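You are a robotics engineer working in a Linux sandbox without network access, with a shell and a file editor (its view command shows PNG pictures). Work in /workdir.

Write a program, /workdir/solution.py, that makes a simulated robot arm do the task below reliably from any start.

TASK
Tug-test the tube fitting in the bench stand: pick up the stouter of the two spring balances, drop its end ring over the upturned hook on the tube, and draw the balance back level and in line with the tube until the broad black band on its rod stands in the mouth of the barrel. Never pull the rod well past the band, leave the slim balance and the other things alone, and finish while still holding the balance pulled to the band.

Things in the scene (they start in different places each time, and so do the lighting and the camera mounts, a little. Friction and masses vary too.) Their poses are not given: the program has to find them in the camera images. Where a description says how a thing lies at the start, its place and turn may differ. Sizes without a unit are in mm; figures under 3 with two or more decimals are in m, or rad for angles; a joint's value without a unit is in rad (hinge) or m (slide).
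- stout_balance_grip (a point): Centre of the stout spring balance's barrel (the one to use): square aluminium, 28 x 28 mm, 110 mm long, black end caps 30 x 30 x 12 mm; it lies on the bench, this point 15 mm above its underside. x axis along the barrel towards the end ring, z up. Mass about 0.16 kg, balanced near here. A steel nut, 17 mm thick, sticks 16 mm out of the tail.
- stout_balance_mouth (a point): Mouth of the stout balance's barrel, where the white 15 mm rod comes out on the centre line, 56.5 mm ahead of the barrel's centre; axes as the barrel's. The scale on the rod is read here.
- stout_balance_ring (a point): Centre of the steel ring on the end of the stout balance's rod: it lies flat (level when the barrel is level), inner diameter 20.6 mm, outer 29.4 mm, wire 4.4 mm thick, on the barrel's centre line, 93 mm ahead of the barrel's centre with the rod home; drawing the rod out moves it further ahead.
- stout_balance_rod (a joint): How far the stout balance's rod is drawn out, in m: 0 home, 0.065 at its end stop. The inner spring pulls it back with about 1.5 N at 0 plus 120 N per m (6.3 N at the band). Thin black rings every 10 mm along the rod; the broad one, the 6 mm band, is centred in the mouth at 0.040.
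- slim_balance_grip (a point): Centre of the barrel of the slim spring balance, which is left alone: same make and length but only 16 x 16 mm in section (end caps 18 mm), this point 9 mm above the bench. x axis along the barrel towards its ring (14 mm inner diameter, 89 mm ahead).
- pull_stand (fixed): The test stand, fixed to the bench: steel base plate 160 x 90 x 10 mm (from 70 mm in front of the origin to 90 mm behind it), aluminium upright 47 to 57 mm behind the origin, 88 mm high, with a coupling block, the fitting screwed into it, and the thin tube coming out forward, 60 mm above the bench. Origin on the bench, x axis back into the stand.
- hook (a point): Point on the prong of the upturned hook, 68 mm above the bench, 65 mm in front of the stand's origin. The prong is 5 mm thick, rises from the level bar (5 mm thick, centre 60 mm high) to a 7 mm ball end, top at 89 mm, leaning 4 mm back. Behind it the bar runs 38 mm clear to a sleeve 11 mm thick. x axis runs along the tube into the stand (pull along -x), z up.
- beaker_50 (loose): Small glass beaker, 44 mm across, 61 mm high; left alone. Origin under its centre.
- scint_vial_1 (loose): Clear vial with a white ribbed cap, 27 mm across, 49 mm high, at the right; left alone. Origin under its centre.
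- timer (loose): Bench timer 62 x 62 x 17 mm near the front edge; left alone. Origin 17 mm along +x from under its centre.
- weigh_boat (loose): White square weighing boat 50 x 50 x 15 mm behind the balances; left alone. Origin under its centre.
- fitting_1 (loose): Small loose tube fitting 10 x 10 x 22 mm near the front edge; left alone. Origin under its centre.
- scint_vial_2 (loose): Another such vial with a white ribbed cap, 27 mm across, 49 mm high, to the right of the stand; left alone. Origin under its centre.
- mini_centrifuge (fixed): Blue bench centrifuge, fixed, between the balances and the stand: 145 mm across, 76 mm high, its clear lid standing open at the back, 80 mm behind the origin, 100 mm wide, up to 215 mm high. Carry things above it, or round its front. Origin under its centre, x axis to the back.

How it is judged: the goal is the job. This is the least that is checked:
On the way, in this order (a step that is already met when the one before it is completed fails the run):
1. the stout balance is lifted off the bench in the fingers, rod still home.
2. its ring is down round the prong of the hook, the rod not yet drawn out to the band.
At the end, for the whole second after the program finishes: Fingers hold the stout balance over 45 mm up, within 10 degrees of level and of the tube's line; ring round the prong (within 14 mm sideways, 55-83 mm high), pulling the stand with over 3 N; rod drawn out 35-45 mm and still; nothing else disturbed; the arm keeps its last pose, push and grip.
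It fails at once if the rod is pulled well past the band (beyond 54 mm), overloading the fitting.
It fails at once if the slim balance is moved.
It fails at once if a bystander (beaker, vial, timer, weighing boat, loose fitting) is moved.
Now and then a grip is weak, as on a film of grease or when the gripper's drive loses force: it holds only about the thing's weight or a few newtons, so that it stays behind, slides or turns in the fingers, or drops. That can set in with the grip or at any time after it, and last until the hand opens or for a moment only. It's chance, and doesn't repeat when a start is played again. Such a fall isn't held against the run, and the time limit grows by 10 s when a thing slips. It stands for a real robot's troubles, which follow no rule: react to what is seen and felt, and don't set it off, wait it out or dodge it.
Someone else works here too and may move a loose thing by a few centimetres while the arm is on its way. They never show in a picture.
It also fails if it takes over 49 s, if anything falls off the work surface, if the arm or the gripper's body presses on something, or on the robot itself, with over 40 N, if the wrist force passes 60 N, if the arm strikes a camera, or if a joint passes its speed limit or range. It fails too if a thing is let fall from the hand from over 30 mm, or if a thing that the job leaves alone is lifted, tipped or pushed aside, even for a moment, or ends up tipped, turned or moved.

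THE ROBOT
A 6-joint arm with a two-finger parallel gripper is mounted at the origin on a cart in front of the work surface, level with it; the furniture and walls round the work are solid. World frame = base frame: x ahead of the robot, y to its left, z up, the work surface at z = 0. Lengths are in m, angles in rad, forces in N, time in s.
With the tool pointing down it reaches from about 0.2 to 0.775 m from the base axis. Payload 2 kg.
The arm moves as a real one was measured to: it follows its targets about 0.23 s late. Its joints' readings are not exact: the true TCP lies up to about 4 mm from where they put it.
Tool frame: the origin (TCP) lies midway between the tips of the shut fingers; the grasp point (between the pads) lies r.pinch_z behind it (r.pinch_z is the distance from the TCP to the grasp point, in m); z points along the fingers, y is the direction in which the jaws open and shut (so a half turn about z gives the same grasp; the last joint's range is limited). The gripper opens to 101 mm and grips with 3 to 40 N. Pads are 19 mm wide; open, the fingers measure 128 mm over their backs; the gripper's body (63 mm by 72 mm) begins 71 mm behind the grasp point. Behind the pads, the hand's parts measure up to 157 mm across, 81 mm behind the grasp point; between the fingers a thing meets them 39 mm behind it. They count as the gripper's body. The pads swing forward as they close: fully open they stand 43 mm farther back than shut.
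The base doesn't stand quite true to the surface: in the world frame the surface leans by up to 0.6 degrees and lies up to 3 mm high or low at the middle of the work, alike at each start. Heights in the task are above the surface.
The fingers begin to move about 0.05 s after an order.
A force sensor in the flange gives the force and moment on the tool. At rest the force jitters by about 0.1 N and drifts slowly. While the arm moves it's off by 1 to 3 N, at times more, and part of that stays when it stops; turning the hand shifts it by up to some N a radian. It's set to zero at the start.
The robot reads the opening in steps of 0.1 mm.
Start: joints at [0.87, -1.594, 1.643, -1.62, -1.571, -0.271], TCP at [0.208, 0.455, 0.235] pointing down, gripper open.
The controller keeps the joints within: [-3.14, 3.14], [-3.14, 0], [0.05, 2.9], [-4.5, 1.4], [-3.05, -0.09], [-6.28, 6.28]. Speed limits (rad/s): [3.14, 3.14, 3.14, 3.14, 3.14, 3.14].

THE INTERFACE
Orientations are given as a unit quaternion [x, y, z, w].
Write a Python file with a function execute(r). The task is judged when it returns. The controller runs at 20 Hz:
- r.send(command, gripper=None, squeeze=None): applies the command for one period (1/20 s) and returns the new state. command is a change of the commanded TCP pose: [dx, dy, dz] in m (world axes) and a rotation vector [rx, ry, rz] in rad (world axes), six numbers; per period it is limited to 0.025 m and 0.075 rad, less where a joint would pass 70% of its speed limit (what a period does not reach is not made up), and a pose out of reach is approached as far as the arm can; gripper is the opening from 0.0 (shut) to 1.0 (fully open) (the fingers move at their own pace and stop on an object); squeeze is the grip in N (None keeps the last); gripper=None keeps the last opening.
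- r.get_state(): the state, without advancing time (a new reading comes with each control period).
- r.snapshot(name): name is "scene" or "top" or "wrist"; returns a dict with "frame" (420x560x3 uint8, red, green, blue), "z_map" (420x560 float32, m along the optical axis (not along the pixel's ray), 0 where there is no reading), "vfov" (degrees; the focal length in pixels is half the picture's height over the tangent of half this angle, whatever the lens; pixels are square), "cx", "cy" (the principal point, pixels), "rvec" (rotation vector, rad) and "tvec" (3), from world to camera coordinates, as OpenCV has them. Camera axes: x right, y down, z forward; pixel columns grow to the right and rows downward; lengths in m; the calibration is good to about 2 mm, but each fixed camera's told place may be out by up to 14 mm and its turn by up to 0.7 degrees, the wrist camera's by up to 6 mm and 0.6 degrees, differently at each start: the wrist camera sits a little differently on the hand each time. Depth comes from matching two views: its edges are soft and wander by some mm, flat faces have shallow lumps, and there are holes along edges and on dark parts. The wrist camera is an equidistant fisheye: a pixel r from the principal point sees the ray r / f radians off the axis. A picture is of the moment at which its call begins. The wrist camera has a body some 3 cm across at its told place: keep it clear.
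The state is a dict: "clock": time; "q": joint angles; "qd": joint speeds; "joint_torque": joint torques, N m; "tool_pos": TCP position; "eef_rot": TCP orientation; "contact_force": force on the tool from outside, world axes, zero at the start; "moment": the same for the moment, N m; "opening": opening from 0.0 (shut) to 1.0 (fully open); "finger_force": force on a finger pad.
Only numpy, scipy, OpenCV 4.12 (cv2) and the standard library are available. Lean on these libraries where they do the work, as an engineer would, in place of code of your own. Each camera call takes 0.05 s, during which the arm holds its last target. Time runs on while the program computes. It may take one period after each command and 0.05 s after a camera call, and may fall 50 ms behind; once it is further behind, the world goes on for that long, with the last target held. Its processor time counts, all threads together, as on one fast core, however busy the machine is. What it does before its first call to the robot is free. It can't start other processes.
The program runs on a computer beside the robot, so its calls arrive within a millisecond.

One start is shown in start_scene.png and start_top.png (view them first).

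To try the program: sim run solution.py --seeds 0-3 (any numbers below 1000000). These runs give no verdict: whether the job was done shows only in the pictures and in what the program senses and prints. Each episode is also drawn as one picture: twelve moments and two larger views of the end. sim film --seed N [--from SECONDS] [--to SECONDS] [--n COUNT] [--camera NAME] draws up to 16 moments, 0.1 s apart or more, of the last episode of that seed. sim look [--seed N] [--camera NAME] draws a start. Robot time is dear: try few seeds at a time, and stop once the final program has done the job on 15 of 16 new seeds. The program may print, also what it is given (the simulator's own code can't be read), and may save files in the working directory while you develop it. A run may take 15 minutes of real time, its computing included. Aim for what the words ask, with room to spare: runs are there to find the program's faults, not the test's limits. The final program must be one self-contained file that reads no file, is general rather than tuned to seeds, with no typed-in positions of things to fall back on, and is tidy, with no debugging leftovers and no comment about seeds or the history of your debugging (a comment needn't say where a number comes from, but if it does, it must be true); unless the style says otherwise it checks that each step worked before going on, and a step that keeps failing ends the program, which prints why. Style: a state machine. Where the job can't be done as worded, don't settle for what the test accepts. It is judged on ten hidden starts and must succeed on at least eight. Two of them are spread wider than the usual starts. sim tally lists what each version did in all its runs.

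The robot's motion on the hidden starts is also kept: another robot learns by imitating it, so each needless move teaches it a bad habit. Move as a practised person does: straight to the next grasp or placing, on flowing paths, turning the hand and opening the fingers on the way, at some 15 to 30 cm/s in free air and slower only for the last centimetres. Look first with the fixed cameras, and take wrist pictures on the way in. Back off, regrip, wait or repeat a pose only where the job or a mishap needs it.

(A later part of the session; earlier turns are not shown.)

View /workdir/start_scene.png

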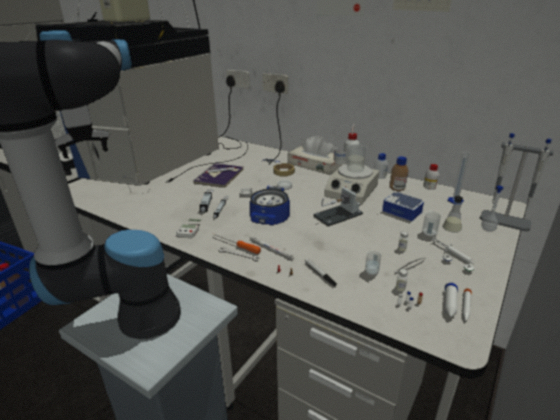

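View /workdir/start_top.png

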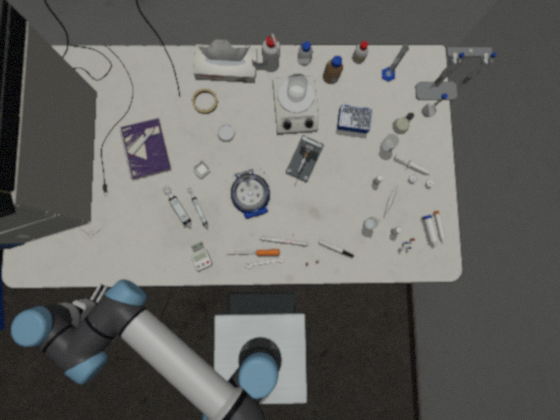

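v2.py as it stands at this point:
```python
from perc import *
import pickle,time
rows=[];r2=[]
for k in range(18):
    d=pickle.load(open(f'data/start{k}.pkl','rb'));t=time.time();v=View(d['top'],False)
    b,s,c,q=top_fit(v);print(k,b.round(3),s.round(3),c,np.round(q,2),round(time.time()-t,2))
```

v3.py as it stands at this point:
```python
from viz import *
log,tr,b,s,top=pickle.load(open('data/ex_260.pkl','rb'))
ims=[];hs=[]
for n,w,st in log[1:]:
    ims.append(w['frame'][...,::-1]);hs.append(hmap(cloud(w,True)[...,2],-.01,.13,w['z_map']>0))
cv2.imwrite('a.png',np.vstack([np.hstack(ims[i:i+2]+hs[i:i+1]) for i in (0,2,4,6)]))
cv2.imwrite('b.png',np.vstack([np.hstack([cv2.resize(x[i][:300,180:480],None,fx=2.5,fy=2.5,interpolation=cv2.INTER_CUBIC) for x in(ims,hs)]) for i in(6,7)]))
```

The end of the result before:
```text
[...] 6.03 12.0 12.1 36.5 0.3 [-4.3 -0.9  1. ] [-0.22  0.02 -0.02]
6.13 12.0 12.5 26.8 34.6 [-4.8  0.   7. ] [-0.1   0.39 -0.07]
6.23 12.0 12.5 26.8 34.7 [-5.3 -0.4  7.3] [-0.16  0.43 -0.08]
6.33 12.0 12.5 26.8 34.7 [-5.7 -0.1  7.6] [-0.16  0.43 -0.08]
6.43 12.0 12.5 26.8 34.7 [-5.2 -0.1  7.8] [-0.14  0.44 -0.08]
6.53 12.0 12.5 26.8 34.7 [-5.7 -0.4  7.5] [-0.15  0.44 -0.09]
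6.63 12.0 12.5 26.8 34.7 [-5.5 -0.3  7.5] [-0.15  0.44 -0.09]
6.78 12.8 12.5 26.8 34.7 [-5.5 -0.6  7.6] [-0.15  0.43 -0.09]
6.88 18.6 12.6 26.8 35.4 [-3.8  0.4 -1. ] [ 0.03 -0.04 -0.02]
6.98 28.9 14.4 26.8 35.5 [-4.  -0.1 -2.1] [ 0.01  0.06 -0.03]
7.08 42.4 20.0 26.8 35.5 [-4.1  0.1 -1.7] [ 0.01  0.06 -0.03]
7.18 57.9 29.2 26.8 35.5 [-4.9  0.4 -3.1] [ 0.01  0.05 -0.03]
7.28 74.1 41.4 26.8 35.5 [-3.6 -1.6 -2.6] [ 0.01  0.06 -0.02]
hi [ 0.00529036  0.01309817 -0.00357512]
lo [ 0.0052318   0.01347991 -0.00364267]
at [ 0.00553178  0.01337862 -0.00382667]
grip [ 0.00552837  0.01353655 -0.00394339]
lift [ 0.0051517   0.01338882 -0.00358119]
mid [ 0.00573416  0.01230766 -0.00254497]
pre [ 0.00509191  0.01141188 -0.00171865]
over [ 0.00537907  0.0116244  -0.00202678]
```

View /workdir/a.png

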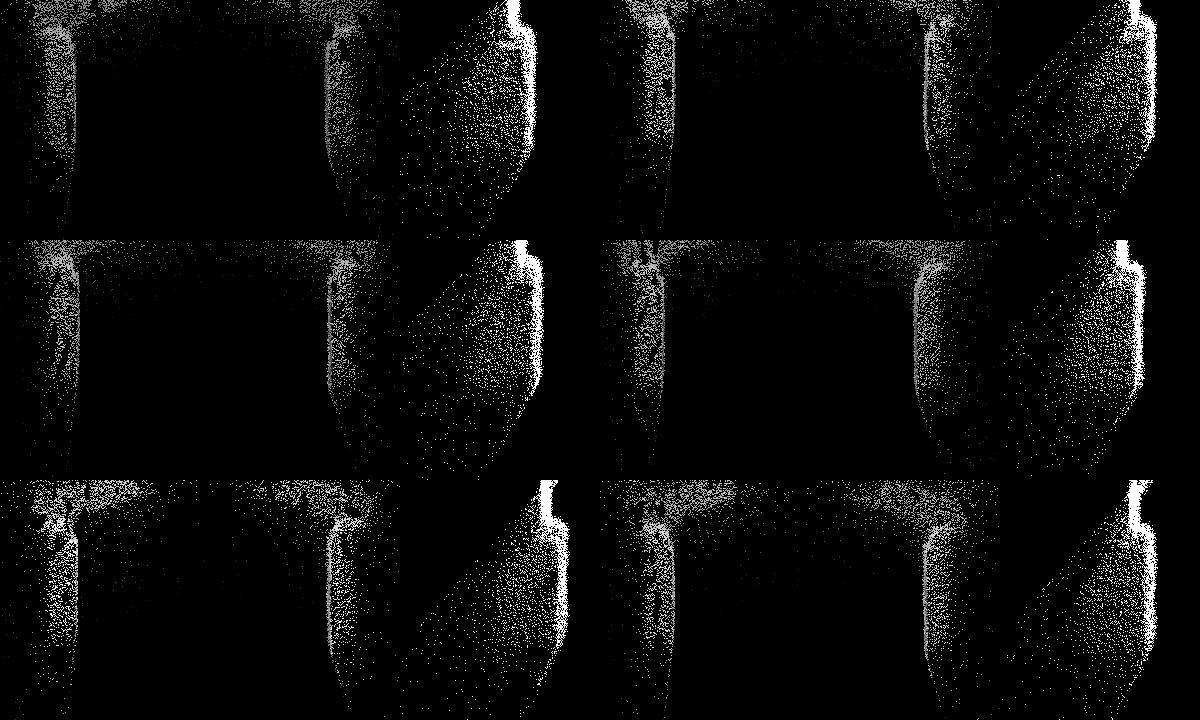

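```bash
cd /workdir; cat > solution.py <<'E'
"""Tug test: hang the stout spring balance on the stand's hook and draw it to the band.

Poses are 4x4 matrices, lengths in m. The balance's frame is its barrel's (x towards the ring,
z up). The hand frame is the tool frame turned half round its x axis, so z is up as well; the
balance is always gripped with its ring on the +x side, under the wrist camera.
"""
from collections import Counter

import cv2
import numpy as np
from scipy.interpolate import BSpline
from scipy.spatial.transform import Rotation
from scipy.stats import theilslopes

cv2.setNumThreads(1)
inv, norm = np.linalg.inv, np.linalg.norm
UP = np.array([0.0, 0.0, 1.0])

# The balance, from the centre of its barrel.
HALF_CAP, TOP_FACE, CAP_START, BARREL_END = 0.015, 0.014, 0.043, 0.055
MOUTH, RING, RING_RADIUS, ROD_RADIUS = 0.0565, 0.093, 0.0125, 0.0075
BAND = 0.040                    # rod travel with the band in the mouth
RING_PLAY = 0.0078              # from ring centred on the prong to ring bearing on it

# The stand, from its origin.
PLATE_FRONT, PLATE_BACK, PLATE_HALF, PLATE_TOP = -0.070, 0.090, 0.045, 0.010
PRONG, BALL, BALL_TOP = -0.065, -0.063, 0.089
PULL_HEIGHT, CARRY_HEIGHT = 0.070, 0.118

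# The hand.
STROKE, JAW_GAP, SQUEEZE = 0.101, 0.048, 40.0
GRIP_DEPTH = 0.012              # TCP below the barrel's centre line
OPEN_PAD = np.array([0.0105, 0.0, 0.048])  # front tip of the open pads as the depth map shows it

PERIOD, SPEED, ACCEL = 0.05, 0.29, 0.7
TURN_RADIUS = 0.21              # path length that one radian of turning counts for
WORK_AREA = (0.27, 0.83, -0.55, 0.61)
MAX_VISITS = 5


# ---------------------------------------------------------------- geometry

def pose(x=0.0, y=0.0, z=0.0, yaw=0.0, pitch=0.0):
    """Pose whose x axis has the given heading and rises by pitch."""
    T = np.eye(4)
    T[:3, :3] = Rotation.from_euler("ZY", [yaw, -pitch]).as_matrix()
    T[:3, 3] = x, y, z
    return T


def place(T):
    return T[:3, 3]


def yaw_of(T):
    return np.arctan2(T[1, 0], T[0, 0])


def pitch_of(T):
    return np.arcsin(np.clip(T[2, 0], -1, 1))


def apply(T, points):
    return points @ T[:3, :3].T + T[:3, 3]


def difference(A, B):
    """Shift and rotation vector, world axes, that take pose B to pose A."""
    return np.r_[place(A) - place(B), Rotation.from_matrix(A[:3, :3] @ B[:3, :3].T).as_rotvec()]


def displaced(T, d):
    out = T.copy()
    out[:3, 3] += d[:3]
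    out[:3, :3] = Rotation.from_rotvec(d[3:]).as_matrix() @ T[:3, :3]
    return out


def span(d):
    return np.hypot(norm(d[:3]), TURN_RADIUS * norm(d[3:]))


def grid(xs, ys, z=0.0):
    return np.stack(np.broadcast_arrays(np.reshape(xs, (-1, 1)), np.reshape(ys, (1, -1)), z), -1)


def circle(x, radius, z, count=16):
    a = np.arange(count) * 2 * np.pi / count
    return np.c_[x + radius * np.cos(a), radius * np.sin(a), np.full(count, z)]


# ---------------------------------------------------------------- pictures

class View:
    """One colour and depth picture, with its points and their heights over the bench."""

    rays = {}

    def __init__(self, shot, fisheye):
        depth = shot["z_map"]
        self.fisheye = fisheye
        self.focal = depth.shape[0] / 2 / np.tan(np.radians(shot["vfov"]) / 2)
        self.centre = np.array([shot["cx"], shot["cy"]])
        self.camera = inv(displaced(np.eye(4), np.r_[shot["tvec"], shot["rvec"]]))
        if fisheye not in self.rays:
            uv = (np.dstack(np.indices(depth.shape)[::-1]) - self.centre) / self.focal
            if fisheye:
                angle = norm(uv, axis=2, keepdims=True) + 1e-9
                uv *= np.tan(angle) / angle
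            self.rays[fisheye] = np.dstack([uv, np.ones(depth.shape)]).astype("f4")
        self.local = self.rays[fisheye] * np.where(depth > 0, depth, np.nan)[..., None]
        self.rgb = shot["frame"]
        self.light = np.log(cv2.cvtColor(self.rgb, cv2.COLOR_RGB2GRAY).astype("f4") + 5)
        self.plane = self.height = None

    def xyz(self, frame=np.eye(4), stride=1):
        """The picture's points in the given frame, NaN where there is no reading."""
        return cv2.transform(self.local[::stride, ::stride], (inv(frame) @ self.camera)[:3])

    def sample(self, image, points, method=cv2.INTER_LINEAR):
        """Values of an image at a 2D array of world points, NaN outside the picture."""
        c = apply(inv(self.camera), points)
        uv = c[..., :2] / np.maximum(c[..., 2:], 1e-3)
        if self.fisheye:
            tangent = np.hypot(uv[..., :1], uv[..., 1:]) + 1e-9
            uv *= np.arctan(tangent) / tangent
        pixels = (uv * self.focal + self.centre).astype("f4")
        return cv2.remap(image, pixels, None, method, borderValue=(np.nan,) * 4)

    def seen_at(self, frame, points):
        """What the depth map shows along the rays through the points, all in the given frame."""
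        seen = self.sample(self.local, apply(frame, points), cv2.INTER_NEAREST)
        return apply(inv(frame) @ self.camera, seen)

    def fit_bench(self):
        """Fit the bench's plane; False if too little of it shows."""
        xyz = self.xyz()
        p = xyz[::6, ::6].reshape(-1, 3)
        x0, x1, y0, y1 = WORK_AREA
        p = p[(p[:, 0] > x0) & (p[:, 0] < x1) & (p[:, 1] > y0) & (p[:, 1] < y1)
              & (abs(p[:, 2]) < 0.06)]
        if len(p) < 300:
            return False
        A = np.c_[p[:, :2], np.ones(len(p))]
        self.plane = np.array([0, 0, np.median(p[:, 2])])
        for tolerance in (0.02, 0.01, 0.006, 0.004):
            near = abs(A @ self.plane - p[:, 2]) < tolerance
            self.plane = np.linalg.lstsq(A[near], p[near, 2], rcond=None)[0]
        self.height = cv2.transform(xyz, np.array([[*-self.plane[:2], 1, -self.plane[2]]]))
        return True

    def bench_z(self, p):
        return p[..., :2] @ self.plane[:2] + self.plane[2]

    def on_bench(self, xy, yaw, height=0.0):
        return pose(*xy[:2], self.bench_z(xy) + height, yaw)

    def height_map(self, area, cell, keep=True):
        """Cell centres and the greatest height in each, seen from straight above."""
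        x0, x1, y0, y1 = area
        cells = grid(np.arange(x0, x1, cell), np.arange(y0, y1, cell))
        ij = (self.xyz()[..., :2] - np.float32([x0, y0])) / cell + 0.5
        i, j = ij[..., 0], ij[..., 1]
        keep = keep & (i >= 0) & (j >= 0) & (i < cells.shape[0]) & (j < cells.shape[1])
        heights = np.zeros(cells.shape[:2], "f4")
        np.maximum.at(heights, (i[keep].astype(int), j[keep].astype(int)), self.height[keep])
        return cells, cv2.morphologyEx(heights, cv2.MORPH_CLOSE, np.ones((2, 2)), anchor=(0, 0))

    def flat_map(self, image, cells, height):
        """The image as it falls on map cells at the given height over the bench."""
        return np.nan_to_num(self.sample(image, cells + (self.bench_z(cells) + height)[..., None] * UP))


def best_placement(score, cells, yaws):
    """Highest (value, xy, yaw) of the maps score(yaw)."""
    found = []
    for yaw in yaws:
        values = score(yaw)
        index = np.unravel_index(values.argmax(), values.shape)
        found.append((values[index], cells[index][:2], yaw))
    return max(found, key=lambda f: f[0])


def patch(cell, yaw, x0, x1, y0, y1):
    """Averaging kernel for a rectangle in a frame turned by yaw."""
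    n = int(np.hypot(max(-x0, x1), max(-y0, y1)) / cell) + 1
    axis = np.arange(-n, n + 1) * cell
    x, y, _ = np.moveaxis(grid(axis, axis) @ pose(yaw=yaw)[:3, :3], -1, 0)
    inside = (x >= x0) & (x <= x1) & (y >= y0) & (y <= y1)
    return (inside / inside.sum()).astype("f4")


def match(score, guess, reach, step, turn, turn_step):
    """Slide and turn a pose in its own plane; score(yaw, shifts) rates all shifts at one yaw."""
    axis = np.arange(-reach, reach + step / 2, step)
    shifts = grid(axis, axis).reshape(-1, 1, 3)
    yaws = np.arange(-turn, turn + turn_step / 2, turn_step)
    value, xy, yaw = best_placement(
        lambda a: score(lambda points: apply(guess, apply(pose(yaw=a), points) + shifts)),
        shifts[:, 0], yaws)
    return value, guess @ pose(*xy, 0, yaw)


def find_ridge(view, area, cell, keep=True):
    """Rough pose, either way round, of a ridge as long, wide and tall as the stout barrel."""
    cells, heights = view.height_map(area, cell, keep)
    rows, cols = heights.shape
    size = int(np.hypot(rows, cols))
    side, core, length = round(0.023 / cell), round(0.008 / cell) * 2 + 1, round(0.05 / cell) * 2 + 1

    def score(yaw):
        M = cv2.getRotationMatrix2D((cols / 2, rows / 2), -np.degrees(yaw), 1)
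        M[:, 2] += (size - cols) / 2, (size - rows) / 2
        turned = cv2.warpAffine(heights, M, (size, size))
        crest = cv2.erode(turned, np.ones((1, core)))
        steps = sum(np.clip(crest - np.roll(turned, s, 1), 0, 0.028) for s in (side, -side))
        steps[crest > 0.075] = 0
        return cv2.warpAffine(cv2.blur(steps, (1, length)) / 0.056, M, (cols, rows),
                              flags=cv2.WARP_INVERSE_MAP)

    value, xy, yaw = best_placement(score, cells, np.radians(np.arange(0, 180, 10)))
    if value < 0.45:
        return None
    top = heights.flat[norm(cells[..., :2] - xy, axis=2).argmin()]
    return view.on_bench(xy, yaw, max(top - TOP_FACE, HALF_CAP))


def survey_balance(view):
    """The stout balance in the top picture: its black caps fix the place, its ring the sense."""
    rough = find_ridge(view, WORK_AREA, 0.004)
    if rough is None:
        return None
    across = np.linspace(-0.01, 0.01, 5)
    parts = [(grid([-0.049, 0.049], across, HALF_CAP), -1.5),
             (grid([-0.036, 0.036], across * 0.8, HALF_CAP), 1.5),
             (grid([0.062], across * 0.4, 0.007), 0.5), (grid([-0.062], across * 0.4, 0.007), -0.5),
             (circle(RING, RING_RADIUS, 0), -2), (circle(RING, 0.003, 0), 1),
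             (np.roll(circle(RING, 0.02, 0), 5, 0)[:11], 1)]
    points = np.vstack([p.reshape(-1, 3) for p, _ in parts])
    weights = np.concatenate([np.full(p.size // 3, 3 * w / p.size) for p, w in parts])

    def score(put):
        return np.nan_to_num(view.sample(view.light, put(points))) @ weights

    return max((match(score, rough @ pose(yaw=flip), 0.012, 0.002, 0.2, 0.04) for flip in (0, np.pi)),
               key=lambda m: m[0])[1]


def survey_centrifuge(view):
    """Centre of the centrifuge: the round blue thing of its size and height."""
    cell = 0.006
    cells, heights = view.height_map(WORK_AREA, cell)
    rgb = view.rgb.astype("f4")
    blue = view.flat_map((rgb[..., 2] > 1.3 * rgb[..., 0] + 5).astype("f4"), cells, 0.06)
    axis = np.arange(-17, 18) * cell
    radius = norm(grid(axis, axis), axis=2)

    def mean(image, r0, r1):
        ring = (radius >= r0) & (radius < r1)
        return cv2.filter2D(image.astype("f4"), -1, ring / ring.sum(), borderType=cv2.BORDER_CONSTANT)

    values = (mean((heights > 0.045) & (heights < 0.09), 0, 0.068) - mean(heights > 0.03, 0.082, 0.1)
              + mean(blue, 0.062, 0.076) - mean(blue, 0, 0.05))
    return cells[np.unravel_index(values.argmax(), values.shape)][:2] if values.max() > 0.55 else None


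def plate_rim(margin, back):
    """Points the margin outside the front edge (first 15) and the sides of the stand's plate."""
    front = grid([PLATE_FRONT - margin], np.linspace(-0.038, 0.038, 15), PLATE_TOP)
    sides = grid(np.linspace(PLATE_FRONT + 0.007, back, 12),
                 [-PLATE_HALF - margin, PLATE_HALF + margin], PLATE_TOP)
    return np.vstack([front.reshape(-1, 3), sides.reshape(-1, 3)])


def survey_stand(view):
    """The stand in the top picture: a dark plate with the tall upright near its back."""
    cell = 0.006
    cells, heights = view.height_map(WORK_AREA, cell)
    light = view.flat_map(view.light, cells, PLATE_TOP)
    dark = np.clip((np.median(light) - light) / 0.5, 0, 1)
    tall = np.clip(heights / 0.08, 0, 1)

    def score(yaw):
        def mean(image, *box):
            return cv2.filter2D(image, -1, patch(cell, yaw, *box), borderType=cv2.BORDER_CONSTANT)
        return (2.5 * mean(dark, PLATE_FRONT, PLATE_BACK, -PLATE_HALF, PLATE_HALF)
                - 2.4 * mean(dark, -0.085, 0.105, -0.06, 0.06) + mean(tall, 0.04, 0.057, -0.03, 0.03)
                - 2 * mean(tall, -0.085, 0.02, -0.06, 0.06))

    value, xy, yaw = best_placement(score, cells, np.radians(np.arange(-90, 91, 10)))
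    if value < 0.7:
        return None

    def contrast(put):
        outside, inside = (view.sample(view.light, put(plate_rim(m, 0.035))) for m in (0.003, -0.003))
        return np.nansum(outside - inside, 1)

    return match(contrast, view.on_bench(xy, yaw), 0.012, 0.002, 0.16, 0.02)[1]


def fit_stand(view, guess, reach):
    """The stand from the front end of its plate in a wrist picture; None if it doesn't show."""
    hidden = cv2.dilate((view.height > 0.02).astype("u1"), np.ones((7, 7))) > 0
    plate = np.clip(view.height / PLATE_TOP, 0, 1) - view.light
    plate[hidden] = np.nan

    def steps(put, margin):
        inside, outside = (view.sample(plate, put(plate_rim(m, 0.0))) for m in (-margin, margin))
        return np.nan_to_num(np.clip(inside - outside, -2, 2))

    stand = view.on_bench(place(guess), yaw_of(guess))
    for margin, reach, step, turn in ((0.004, reach, 0.004, 0), (0.002, 0.004, 0.001, 0.02),
                                      (0.001, 0.001, 0.00033, 0.02)):
        stand = match(lambda put: steps(put, margin).sum(1), stand, reach, step, turn, 0.02)[1]
    sharp = steps(lambda points: apply(stand, points[None]), 0.003)[0] > 0.8
    if sharp[:15].sum() < 4 or sharp[15:].sum() < 5:
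        return None
    return view.on_bench(place(stand), yaw_of(stand))


def fit_top_face(view, guess, reach):
    """Correct the guess's height and pitch by a consensus line along the barrel's top."""
    p = view.xyz(guess, 2).reshape(-1, 3)
    p = p[(abs(p[:, 1]) < 0.008) & (abs(p[:, 0]) < 0.045) & (abs(p[:, 2] - TOP_FACE) < reach)]
    if len(p) < 80:
        return None
    x, _, z = p[::len(p) // 400 + 1].T
    a, b = np.random.default_rng(0).integers(len(x), size=(2, 80))
    slopes = np.clip((z[a] - z[b]) / (x[a] - x[b] + 1e-9), -0.8, 0.8)
    near = abs(z[a, None] + slopes[:, None] * (x - x[a, None]) - z) < 0.002
    near = near[near.sum(1).argmax()]
    if np.ptp(x[near]) < 0.03:
        return None
    slope, level = np.polyfit(x[near], z[near], 1)
    return guess @ pose(z=level, pitch=np.arctan(slope)) @ pose(z=-TOP_FACE)


def fit_barrel(view, guess, reach=0.02):
    """The stout barrel's pose near a guess in a wrist picture; None if it isn't there."""
    xs, ys = np.arange(-0.05, 0.12, 0.001), np.arange(-0.026, 0.0261, 0.0005)
    T = guess
    for _ in range(2):
        T = fit_top_face(view, T, reach)
        if T is None:
            return None
        face = abs(view.seen_at(T, grid(xs, ys, TOP_FACE))[..., 2] - TOP_FACE) < 0.003
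        face = cv2.morphologyEx(face.astype("u1"), cv2.MORPH_CLOSE, np.ones((3, 7)))
        width = face.sum(1) * 0.0005
        rows = (width > 0.022) & (width < 0.033)
        if rows.sum() < 30:
            return None
        slope, offset = theilslopes((face[rows] @ ys) / face[rows].sum(1), xs[rows], method="joint")[:2]
        end = xs[np.convolve(rows, np.ones(8))[:len(xs)] >= 6].max(initial=-1) - 0.002
        T = T @ pose(y=offset, yaw=np.arctan(slope)) @ pose(end - BARREL_END)
        reach = 0.01

    # The step from aluminium to the black front cap fixes the place along the barrel.
    xs = CAP_START + np.arange(-0.008, 0.008, 0.00025)
    lanes = [-0.009, -0.007, -0.005, 0.005, 0.007, 0.009]
    light = view.sample(view.light, apply(T, grid(xs, lanes, HALF_CAP))).mean(1)
    drop = np.convolve(light, np.repeat([-1, 1], 8) / 8, "valid")
    if not drop.max() > 0.3:
        return None
    T = T @ pose(xs[drop.argmax() + 8] - CAP_START)
    return pose(*place(T), yaw_of(T), pitch_of(T))


def ring_share(view, barrel):
    """How much of a flat ring shows where the barrel's pose puts it; NaN out of the picture."""
    rings = np.stack([circle(RING, RING_RADIUS + d, 0.002) for d in (-0.002, 0, 0.002)])
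    z = view.seen_at(barrel, rings)[..., 2]
    shown = np.isfinite(z).any(0)
    return (abs(z) < 0.007).any(0)[shown].mean() if shown.sum() >= 8 else np.nan


def find_balance(view, near, reach):
    """The free stout balance within reach of a point in a wrist picture, or None."""
    x, y, z = np.moveaxis(view.xyz(view.hand), -1, 0)
    fingers = (abs(x) < 0.045) & (abs(y) < 0.09) & (z > -0.004)
    rough = find_ridge(view, (near[0] - reach, near[0] + reach, near[1] - reach, near[1] + reach),
                       0.0025, ~fingers)
    if rough is None:
        return None
    for flip in (0, np.pi):
        barrel = fit_barrel(view, rough @ pose(yaw=flip))
        if barrel is not None and ring_share(view, barrel) > 0.6:
            return barrel
    return None


def camera_error(view, hand):
    """By how much the wrist camera misplaces things, in the hand frame, judged by the open pads."""
    x, y, z = view.xyz(hand).reshape(-1, 3).T
    tips = []
    for side in (-1, 1):
        finger = (abs(x) < 0.025) & (abs(y - side * 0.057) < 0.022) & (z > 0.025) & (z < 0.085)
        pad = finger & (z > 0.052) & (z < 0.068)
        if pad.sum() < 50:
            return None
        front = np.percentile(x[pad], 75)
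        face = abs(x - front) < 0.0025
        tips.append([front, np.percentile(y[pad & face], [5, 95]).mean(),
                     np.percentile(z[finger & face], 2)])
    return np.mean(tips, 0) - OPEN_PAD


# ---------------------------------------------------------------- motion

class Arm:
    """The robot in terms of hand poses."""

    def __init__(self, r):
        self.r = r
        self.state = r.get_state()
        self.target = self.hand
        self.camera_to_hand = self.camera_shift = None

    @property
    def hand(self):
        T = np.eye(4)
        T[:3, :3] = Rotation.from_quat(self.state["eef_rot"]).as_matrix() * [1, -1, -1]
        T[:3, 3] = self.state["tool_pos"]
        return T

    @property
    def clock(self):
        return self.state["clock"]

    @property
    def gap(self):
        return self.state["opening"] * STROKE

    @property
    def force(self):
        return np.array(self.state["contact_force"])

    def step(self, target=None, gap=None):
        """Advance one period towards the target, within what the controller passes on in full."""
        d = difference(self.target if target is None else target, self.target)
        d /= max(1, norm(d[:3]) / 0.02, norm(d[3:]) / 0.074)
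        self.target = displaced(self.target, d)
        self.state = self.r.send(d, gripper=None if gap is None else gap / STROKE, squeeze=SQUEEZE)

    def settle(self, within, gap=None, patience=0.8):
        """Let the lagging arm catch up with its target."""
        start = self.clock
        while span(difference(self.target, self.hand)) > within and self.clock < start + patience:
            self.step(gap=gap)

    def calibrate(self):
        view = View(self.r.snapshot("wrist"), True)
        self.camera_to_hand = inv(view.camera) @ self.hand
        error = camera_error(view, self.hand)
        if error is not None:
            self.camera_shift = pose(*-error)
        return error is not None

    def look(self):
        """A wrist picture, with the hand's pose at that moment and the camera's error taken out."""
        view = View(self.r.snapshot("wrist"), True)
        view.hand = view.camera @ self.camera_to_hand
        view.camera = view.hand @ self.camera_shift @ inv(self.camera_to_hand)
        return view

    def look_from_top(self):
        return View(self.r.snapshot("top"), False)


class Move:
    """A smooth path from the arm's target to a goal that may be corrected on the way.

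    The path is a spline shaped by the via points. The hand does its turning between the first
    `lead` and the last `tail` metres, and covers the last `slow_over` metres at `slow`.
    """

    def __init__(self, arm, goal, via=(), lead=0.0, tail=0.0, slow=SPEED, slow_over=0.0):
        self.arm, self.start, self.planned, self.goal = arm, arm.target, goal, goal
        points = np.array([place(self.start), *via, place(goal)])
        k = min(2, len(points) - 1)
        knots = np.r_[[0] * k, np.linspace(0, 1, len(points) - k + 1), [1] * k]
        path = BSpline(knots, points, k)(np.linspace(0, 1, 200))
        run = np.r_[0, np.cumsum(norm(np.diff(path, axis=0), axis=1) + 1e-8)]
        lead, tail = min(lead, run[-1] / 4), min(tail, run[-1] / 2)
        u = np.clip((run - lead) / (run[-1] - lead - tail), 0, 1)
        turned = (u + u * u * (3 - 2 * u)) / 2
        self.offsets = np.c_[path - path[0], np.outer(turned, difference(goal, self.start)[3:])]
        self.marks = np.r_[0, np.cumsum([span(d) + 1e-8 for d in np.diff(self.offsets, axis=0)])]
        self.slow, self.slow_over = slow, slow_over
        self.left, self.speed = self.marks[-1], 0.0
        self.correction, self.drift = np.zeros(6), np.zeros(6)

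    @property
    def uncorrected(self):
        return difference(self.goal, self.planned) - self.correction

    @property
    def done(self):
        return self.left < 1e-5 and span(self.uncorrected) < 0.001

    def step(self, stop_short=0.0, gap=None):
        """One period along the path, halting stop_short before its end."""
        room = max(self.left - stop_short, 0)
        brake = ACCEL * PERIOD
        self.speed = min(SPEED, self.speed + brake, room / PERIOD,
                         np.sqrt(brake ** 2 / 4 + 2 * ACCEL * room) - brake / 2,
                         np.sqrt(self.slow ** 2 + ACCEL * max(self.left - self.slow_over, 0)))
        self.left -= self.speed * PERIOD
        wanted = 0.35 * self.uncorrected
        self.drift += 0.7 * (wanted / max(1, span(wanted) / 0.005) - self.drift)
        self.correction += self.drift
        offset = np.array([np.interp(self.marks[-1] - self.left, self.marks, o) for o in self.offsets.T])
        self.arm.step(displaced(displaced(self.start, offset), self.correction), gap)

    def run(self, gap=None):
        while not self.done:
            self.step(gap=gap)


# ---------------------------------------------------------------- the job

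class GiveUp(Exception):
    pass


class TugTest:
    """State machine: each state is a method that returns the next state, None when done."""

    def __init__(self, r):
        self.arm = Arm(r)
        self.balance = None      # latest pose of the balance in the world
        self.held = None         # ... and in the hand
        self.picked_from = None
        self.stand = None
        self.stand_fits = []
        self.centrifuge = None
        self.trouble = "none noted"

    def run(self):
        state, visits = self.survey, Counter()
        while state is not None:
            visits[state] += 1
            if visits[state] > MAX_VISITS:
                raise GiveUp(f"'{state.__name__}' keeps failing; last trouble: {self.trouble}")
            print(f"{self.arm.clock:5.2f} s  {state.__name__}")
            state = state()

    def mishap(self, what, next_state):
        self.trouble = what
        print(f"{self.arm.clock:5.2f} s    {what}")
        return next_state

    # -- helpers

    def grasp_pose(self):
        return self.balance @ pose(z=-GRIP_DEPTH)

    def hand_for_ring(self, x, height, pitch=0.0):
        """Hand pose that puts the ring, rod home, at x on the tube's line."""
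        return self.stand @ pose(x, 0, height, 0, pitch) @ pose(-RING) @ inv(self.held)

    def ring_in_stand(self):
        """Where the ring is, were the rod home, in the stand's frame."""
        return place(inv(self.stand) @ self.balance @ pose(RING))

    def hooked(self):
        x, y, z = self.ring_in_stand()
        return -BAND - 0.025 < x - PRONG < 0.012 and abs(y) < 0.012 and 0.05 < z < 0.081

    def fingers_empty(self):
        return self.arm.gap < 0.018

    def see_held(self, view):
        """Update the balance's pose in the hand; False if it isn't seen."""
        barrel = fit_barrel(view, view.hand @ self.held, 0.035)
        if barrel is not None:
            self.balance, self.held = barrel, inv(view.hand) @ barrel
        return barrel is not None

    def see_stand(self, view):
        if view.fit_bench():
            fit = fit_stand(view, self.stand, 0.008 if self.stand_fits else 0.04)
            if fit is not None:
                self.stand_fits.append([*place(fit), yaw_of(fit)])
                self.stand = pose(*np.median(self.stand_fits[-3:], axis=0))

    def arch(self, goal, height):
        """Via points that rise, pass round the front of the centrifuge and come down on the goal."""
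        a, b = place(self.arm.target), place(goal)
        if norm((a - b)[:2]) < 0.02 and a[2] > b[2]:
            return [b + UP * (a[2] - b[2]) * 0.7]
        via = [np.r_[a[:2], height]] if a[2] < height - 0.01 else []
        x, y = self.centrifuge
        if (a[1] - y) * (b[1] - y) < 0:
            crossing = a[0] + (b[0] - a[0]) * (y - a[1]) / (b[1] - a[1])
            via.append(np.array([min(crossing, x - 0.13), y, height]))
        return via + [np.r_[b[:2], height], np.r_[b[:2], height - 0.02]]

    # -- states

    def survey(self):
        """Find the balance, the stand and the centrifuge with the top camera."""
        if not self.arm.calibrate():
            return self.mishap("the wrist camera doesn't show the fingers", self.survey)
        view = self.arm.look_from_top()
        if not view.fit_bench():
            return self.mishap("the top camera doesn't show the bench", self.survey)
        found = {"stout balance": survey_balance(view), "stand": survey_stand(view),
                 "centrifuge": survey_centrifuge(view)}
        for name, where in found.items():
            if where is None:
                return self.mishap(f"the {name} was not found", self.survey)
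        self.balance, self.stand, self.centrifuge = found.values()
        self.balance[2, 3] = HALF_CAP
        self.stand[2, 3] = 0.0
        return self.reach

    def reach(self):
        """Bring the open fingers down round the barrel, following it with the wrist camera."""
        arm, goal, gate = self.arm, self.grasp_pose(), 0.042
        rise = np.clip(place(arm.target)[2] - place(goal)[2] - 0.04, 0.08, 0.15)
        via = [place(goal) + goal[:3, 2] * rise, place(goal) + goal[:3, 2] * 0.04]
        if place(arm.target)[2] < via[0][2] - 0.01:
            via.insert(0, np.r_[place(arm.target)[:2], via[0][2]])
        move = Move(arm, goal, via, tail=0.08, slow=0.09, slow_over=0.025)
        seen_at, misses, force = -1.0, 0, arm.force
        while not move.done:
            through = move.left < gate - 1e-4
            clear = through or (arm.clock - seen_at < 0.3 and span(move.uncorrected) < 0.004)
            for _ in range(3):
                move.step(0 if clear else gate, JAW_GAP)
                if not through:
                    force = arm.force
                elif (arm.force - force)[2] > 10:
                    return self.mishap("the fingers met something on the way down", self.search)
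            if move.left > 0.26 or move.left < 0.01:
                continue
            view = arm.look()
            barrel = fit_barrel(view, self.balance) if seen_at > 0 else None
            if barrel is None and view.fit_bench():
                barrel = find_balance(view, place(self.balance), 0.13)
            if barrel is None:
                misses += move.left < gate + 0.001
                if misses > 3:
                    return self.mishap("the balance isn't where it was", self.search)
                continue
            change = difference(barrel, self.balance)
            self.balance, seen_at = barrel, arm.clock
            move.goal = self.grasp_pose()
            if norm(change[3:]) > 0.8 or (move.left < gate - 1e-4 and norm(change[:3]) > 0.007):
                return self.mishap("the balance lies differently now", self.reach)
        return self.grip

    def grip(self):
        """Close on the barrel and see how it sits in the fingers."""
        arm = self.arm
        arm.settle(0.005)
        start, gap = arm.clock, np.inf
        while arm.clock < start + 0.2 or (gap - arm.gap > 0.0003 and arm.clock < start + 1.5):
            gap = arm.gap
            arm.step(gap=0.0)
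        self.held = inv(arm.hand) @ self.balance
        if not (0.023 < arm.gap < 0.033 and self.see_held(arm.look())):
            return self.mishap("the fingers didn't close on the barrel", self.search)
        if self.hooked():
            return self.level
        self.picked_from = self.balance
        return self.carry

    def carry(self):
        """Lift the balance, take it to the stand and lower its ring over the prong."""
        arm, gripped = self.arm, self.held
        gate = BALL_TOP + 0.014 - PULL_HEIGHT
        goal = self.hand_for_ring(BALL, PULL_HEIGHT)
        move = Move(arm, goal, self.arch(goal, place(goal)[2] + CARRY_HEIGHT - PULL_HEIGHT),
                    lead=0.06, tail=0.09, slow=0.08, slow_over=gate + 0.01)
        misses, waits, force = 0, 0, arm.force
        while not move.done:
            through = move.left < gate - 1e-4
            for _ in range(2 if move.left < 0.12 else 4):
                aimed = len(self.stand_fits) >= 2 and norm(difference(move.goal, arm.hand)[:2]) < 0.004
                move.step(0 if aimed or move.left < gate - 1e-4 else gate)
                if self.fingers_empty():
                    return self.mishap("the balance slipped out of the fingers", self.search)
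                if not through:
                    force = arm.force
                elif (arm.force - force)[2] > 7:
                    return self.mishap("the ring met something on the way down", self.carry)
            view = arm.look()
            misses = 0 if self.see_held(view) else misses + 1
            slip = difference(self.held, gripped)
            if misses > 1 or norm(slip[:3]) > 0.006 or norm(slip[3:]) > 0.2:
                if not self.hooked():
                    return self.mishap("the balance is slipping in the fingers", self.put_back)
                return self.mishap("the balance is slipping in the fingers", self.rest_on_hook)
            if move.left < 0.16 and not through:
                self.see_stand(view)
            move.goal = self.hand_for_ring(BALL, PULL_HEIGHT)
            waits += abs(move.left - gate) < 0.001
            if waits > 20:
                raise GiveUp("the ring can't be lined up with the hook")
        arm.settle(0.005)
        if not (self.see_held(arm.look()) and self.hooked()):
            return self.mishap("the ring isn't down round the prong", self.carry)
        return self.pull

    def pull(self):
        arm = self.arm
        move = Move(arm, self.hand_for_ring(PRONG - RING_PLAY - BAND, PULL_HEIGHT), slow=0.05, slow_over=0.03)
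        while not move.done:
            move.step(); move.step(); self.see_held(arm.look())
        for _ in range(5):
            move.step(); move.step(); self.see_held(arm.look())
        print(self.ring_in_stand(), place(self.held), pitch_of(self.balance), arm.force)

    def search(self): raise GiveUp("search")
    put_back = rest_on_hook = level = search


def execute(r):
    try:
        TugTest(r).run()
    except GiveUp as reason:
        print(f"Stopped: {reason}")
E
cat > v5.py <<'E'
from solution import *
import pickle,time,perc
for k in range(18):
    d=pickle.load(open(f'data/start{k}.pkl','rb'));t=time.time();v=View(d['top'],False);v.fit_bench()
    b=survey_balance(v);t1=time.time();s=survey_stand(v);t2=time.time();c=survey_centrifuge(v);t3=time.time()
    b0,s0,_,_=perc.top_fit(perc.View(d['top'],False))
    f=lambda T,p:None if T is None else (np.r_[place(T)[:2]-p[:2],(yaw_of(T)-p[2]+np.pi)%(2*np.pi)-np.pi]).round(3)
    print(k,f(b,b0),f(s,s0),c,np.round([t1-t,t2-t1,t3-t2],2))
log,tr,b,s,top=pickle.load(open('data/ex_260.pkl','rb'))
B=pose(*b[:2],.015,b[2]);S=pose(*s[:2],0,s[2]);held=None
for n,w,st in log[1:]:
    t=time.time();v=View(w,True);H=np.eye(4);H[:3,:3]=Rotation.from_quat(st['eef_rot']).as_matrix()*[1,-1,-1];H[:3,3]=st['tool_pos'];v.hand=H
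    v.fit_bench();t1=time.time()
    T=find_balance(v,place(B),.13) if n in('hi','lo') else fit_barrel(v,H@held if held is not None else B,.035)
    t2=time.time()
    if T is None:print(n,None);continue
    B=T
    if n=='grip':held=inv(H)@T
    h=inv(H)@T
    s2=fit_stand(v,S,.04);t3=time.time()
    print(n,(place(T)*1e3).round(1),(place(h)*1e3).round(1),np.degrees([yaw_of(h),pitch_of(h)]).round(1),ring_share(v,T),s2 is not None and (place(s2),yaw_of(s2)),np.round([t1-t,t2-t1,t3-t2],3))
E
python3 v5.py
```

```text
0 [0.001 0.001 0.   ] [ 0.001 -0.     0.005] [0.582 0.026] [0.05 0.09 0.01]
1 [ 0.406 -0.522  2.563] [ 0.001 -0.001 -0.02 ] [0.576 0.014] [0.03 0.09 0.01]
2 [ 0.001 -0.     0.   ] [-0.001 -0.001 -0.02 ] [0.582 0.02 ] [0.03 0.09 0.01]
3 [ 0.378 -0.374  1.851] [-0. -0.  0.] [0.564 0.044] [0.04 0.09 0.01]
4 [ 0.374 -0.302  2.942] [-0.001 -0.001  0.   ] [0.576 0.026] [0.03 0.09 0.01]
5 [ 0.322 -0.412  1.851] [-0.002 -0.001 -0.02 ] [0.564 0.032] [0.03 0.09 0.01]
6 [ 0.302 -0.468 -1.556] [ 0.    -0.001 -0.02 ] [0.57 0.02] [0.03 0.1  0.01]
7 [ 0.304 -0.338 -3.073] [-0.001  0.     0.005] [0.576 0.02 ] [0.03 0.09 0.01]
8 [-0.002 -0.     0.04 ] [-0.001 -0.001 -0.02 ] [0.588 0.026] [0.03 0.09 0.01]
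9 [-0.002 -0.002  0.   ] [-0.     0.001  0.   ] [0.576 0.026] [0.04 0.09 0.01]
10 [ 0.278 -0.468 -2.993] [ 0.001 -0.001  0.   ] [0.57  0.032] [0.03 0.09 0.01]
11 [ 0.2   -0.378  0.793] [0.002 0.001 0.025] [0.558 0.026] [0.04 0.1  0.01]
12 [ 0.342 -0.38   0.375] [-0.001  0.001  0.   ] [0.576 0.038] [0.03 0.09 0.01]
13 [0.    0.002 0.   ] [0.002 0.    0.02 ] [0.588 0.032] [0.03 0.09 0.01]
14 [ 0.394 -0.428 -0.189] [0. 0. 0.] [0.57  0.044] [0.03 0.09 0.01]
15 [ 0.372 -0.324  2.203] [-0.001  0.001  0.   ] [0.558 0.038] [0.03 0.09 0.01]
16 [ 0.352 -0.546 -2.509] [ 0.002 -0.001  0.   ] [0.57  0.014] [0.03 0.09 0.01]
17 [ 0.348 -0.412 -3.076] [-0.002 -0.001 -0.015] [0.576 0.032] [0.03 0.09 0.01]
hi [448.7 250.   17.1] [  15.7   -9.  -133. ] [-0.4  0.4] 1.0 False [0.023 0.019 0.006]
lo [448.9 249.7  17.1] [ 15.7  -9.1 -53.6] [-0.2  0.5] 1.0 False [0.003 0.02  0.006]
at [448.6 249.6  17.1] [15.3 -9.2  4.6] [0.1 0.1] 1.0 False [0.002 0.005 0.005]
grip [450.3 262.9  17.2] [15.7  4.1  4.8] [-0.2 -0. ] 1.0 False [0.003 0.005 0.005]
lift [449.9 262.8 123.9] [15.7  4.1  4.7] [-0.2  0.1] 1.0 False [0.002 0.005 0.005]
mid [466.   51.7 134.5] [15.7  4.2  4.6] [-0.4 -0.1] 1.0 False [0.002 0.005 0.005]
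pre [ 465.3 -157.   124.5] [15.7  4.4  4.6] [-0.6  0. ] 1.0 False [0.002 0.005 0.005]
over [ 516.  -167.1  114.5] [15.7  4.1  4.6] [-0.2 -0.1] 1.0 (array([ 0.6699944 , -0.21067647, -0.00083511]), np.float64(-0.17453292519943292)) [0.002 0.005 0.006]
```

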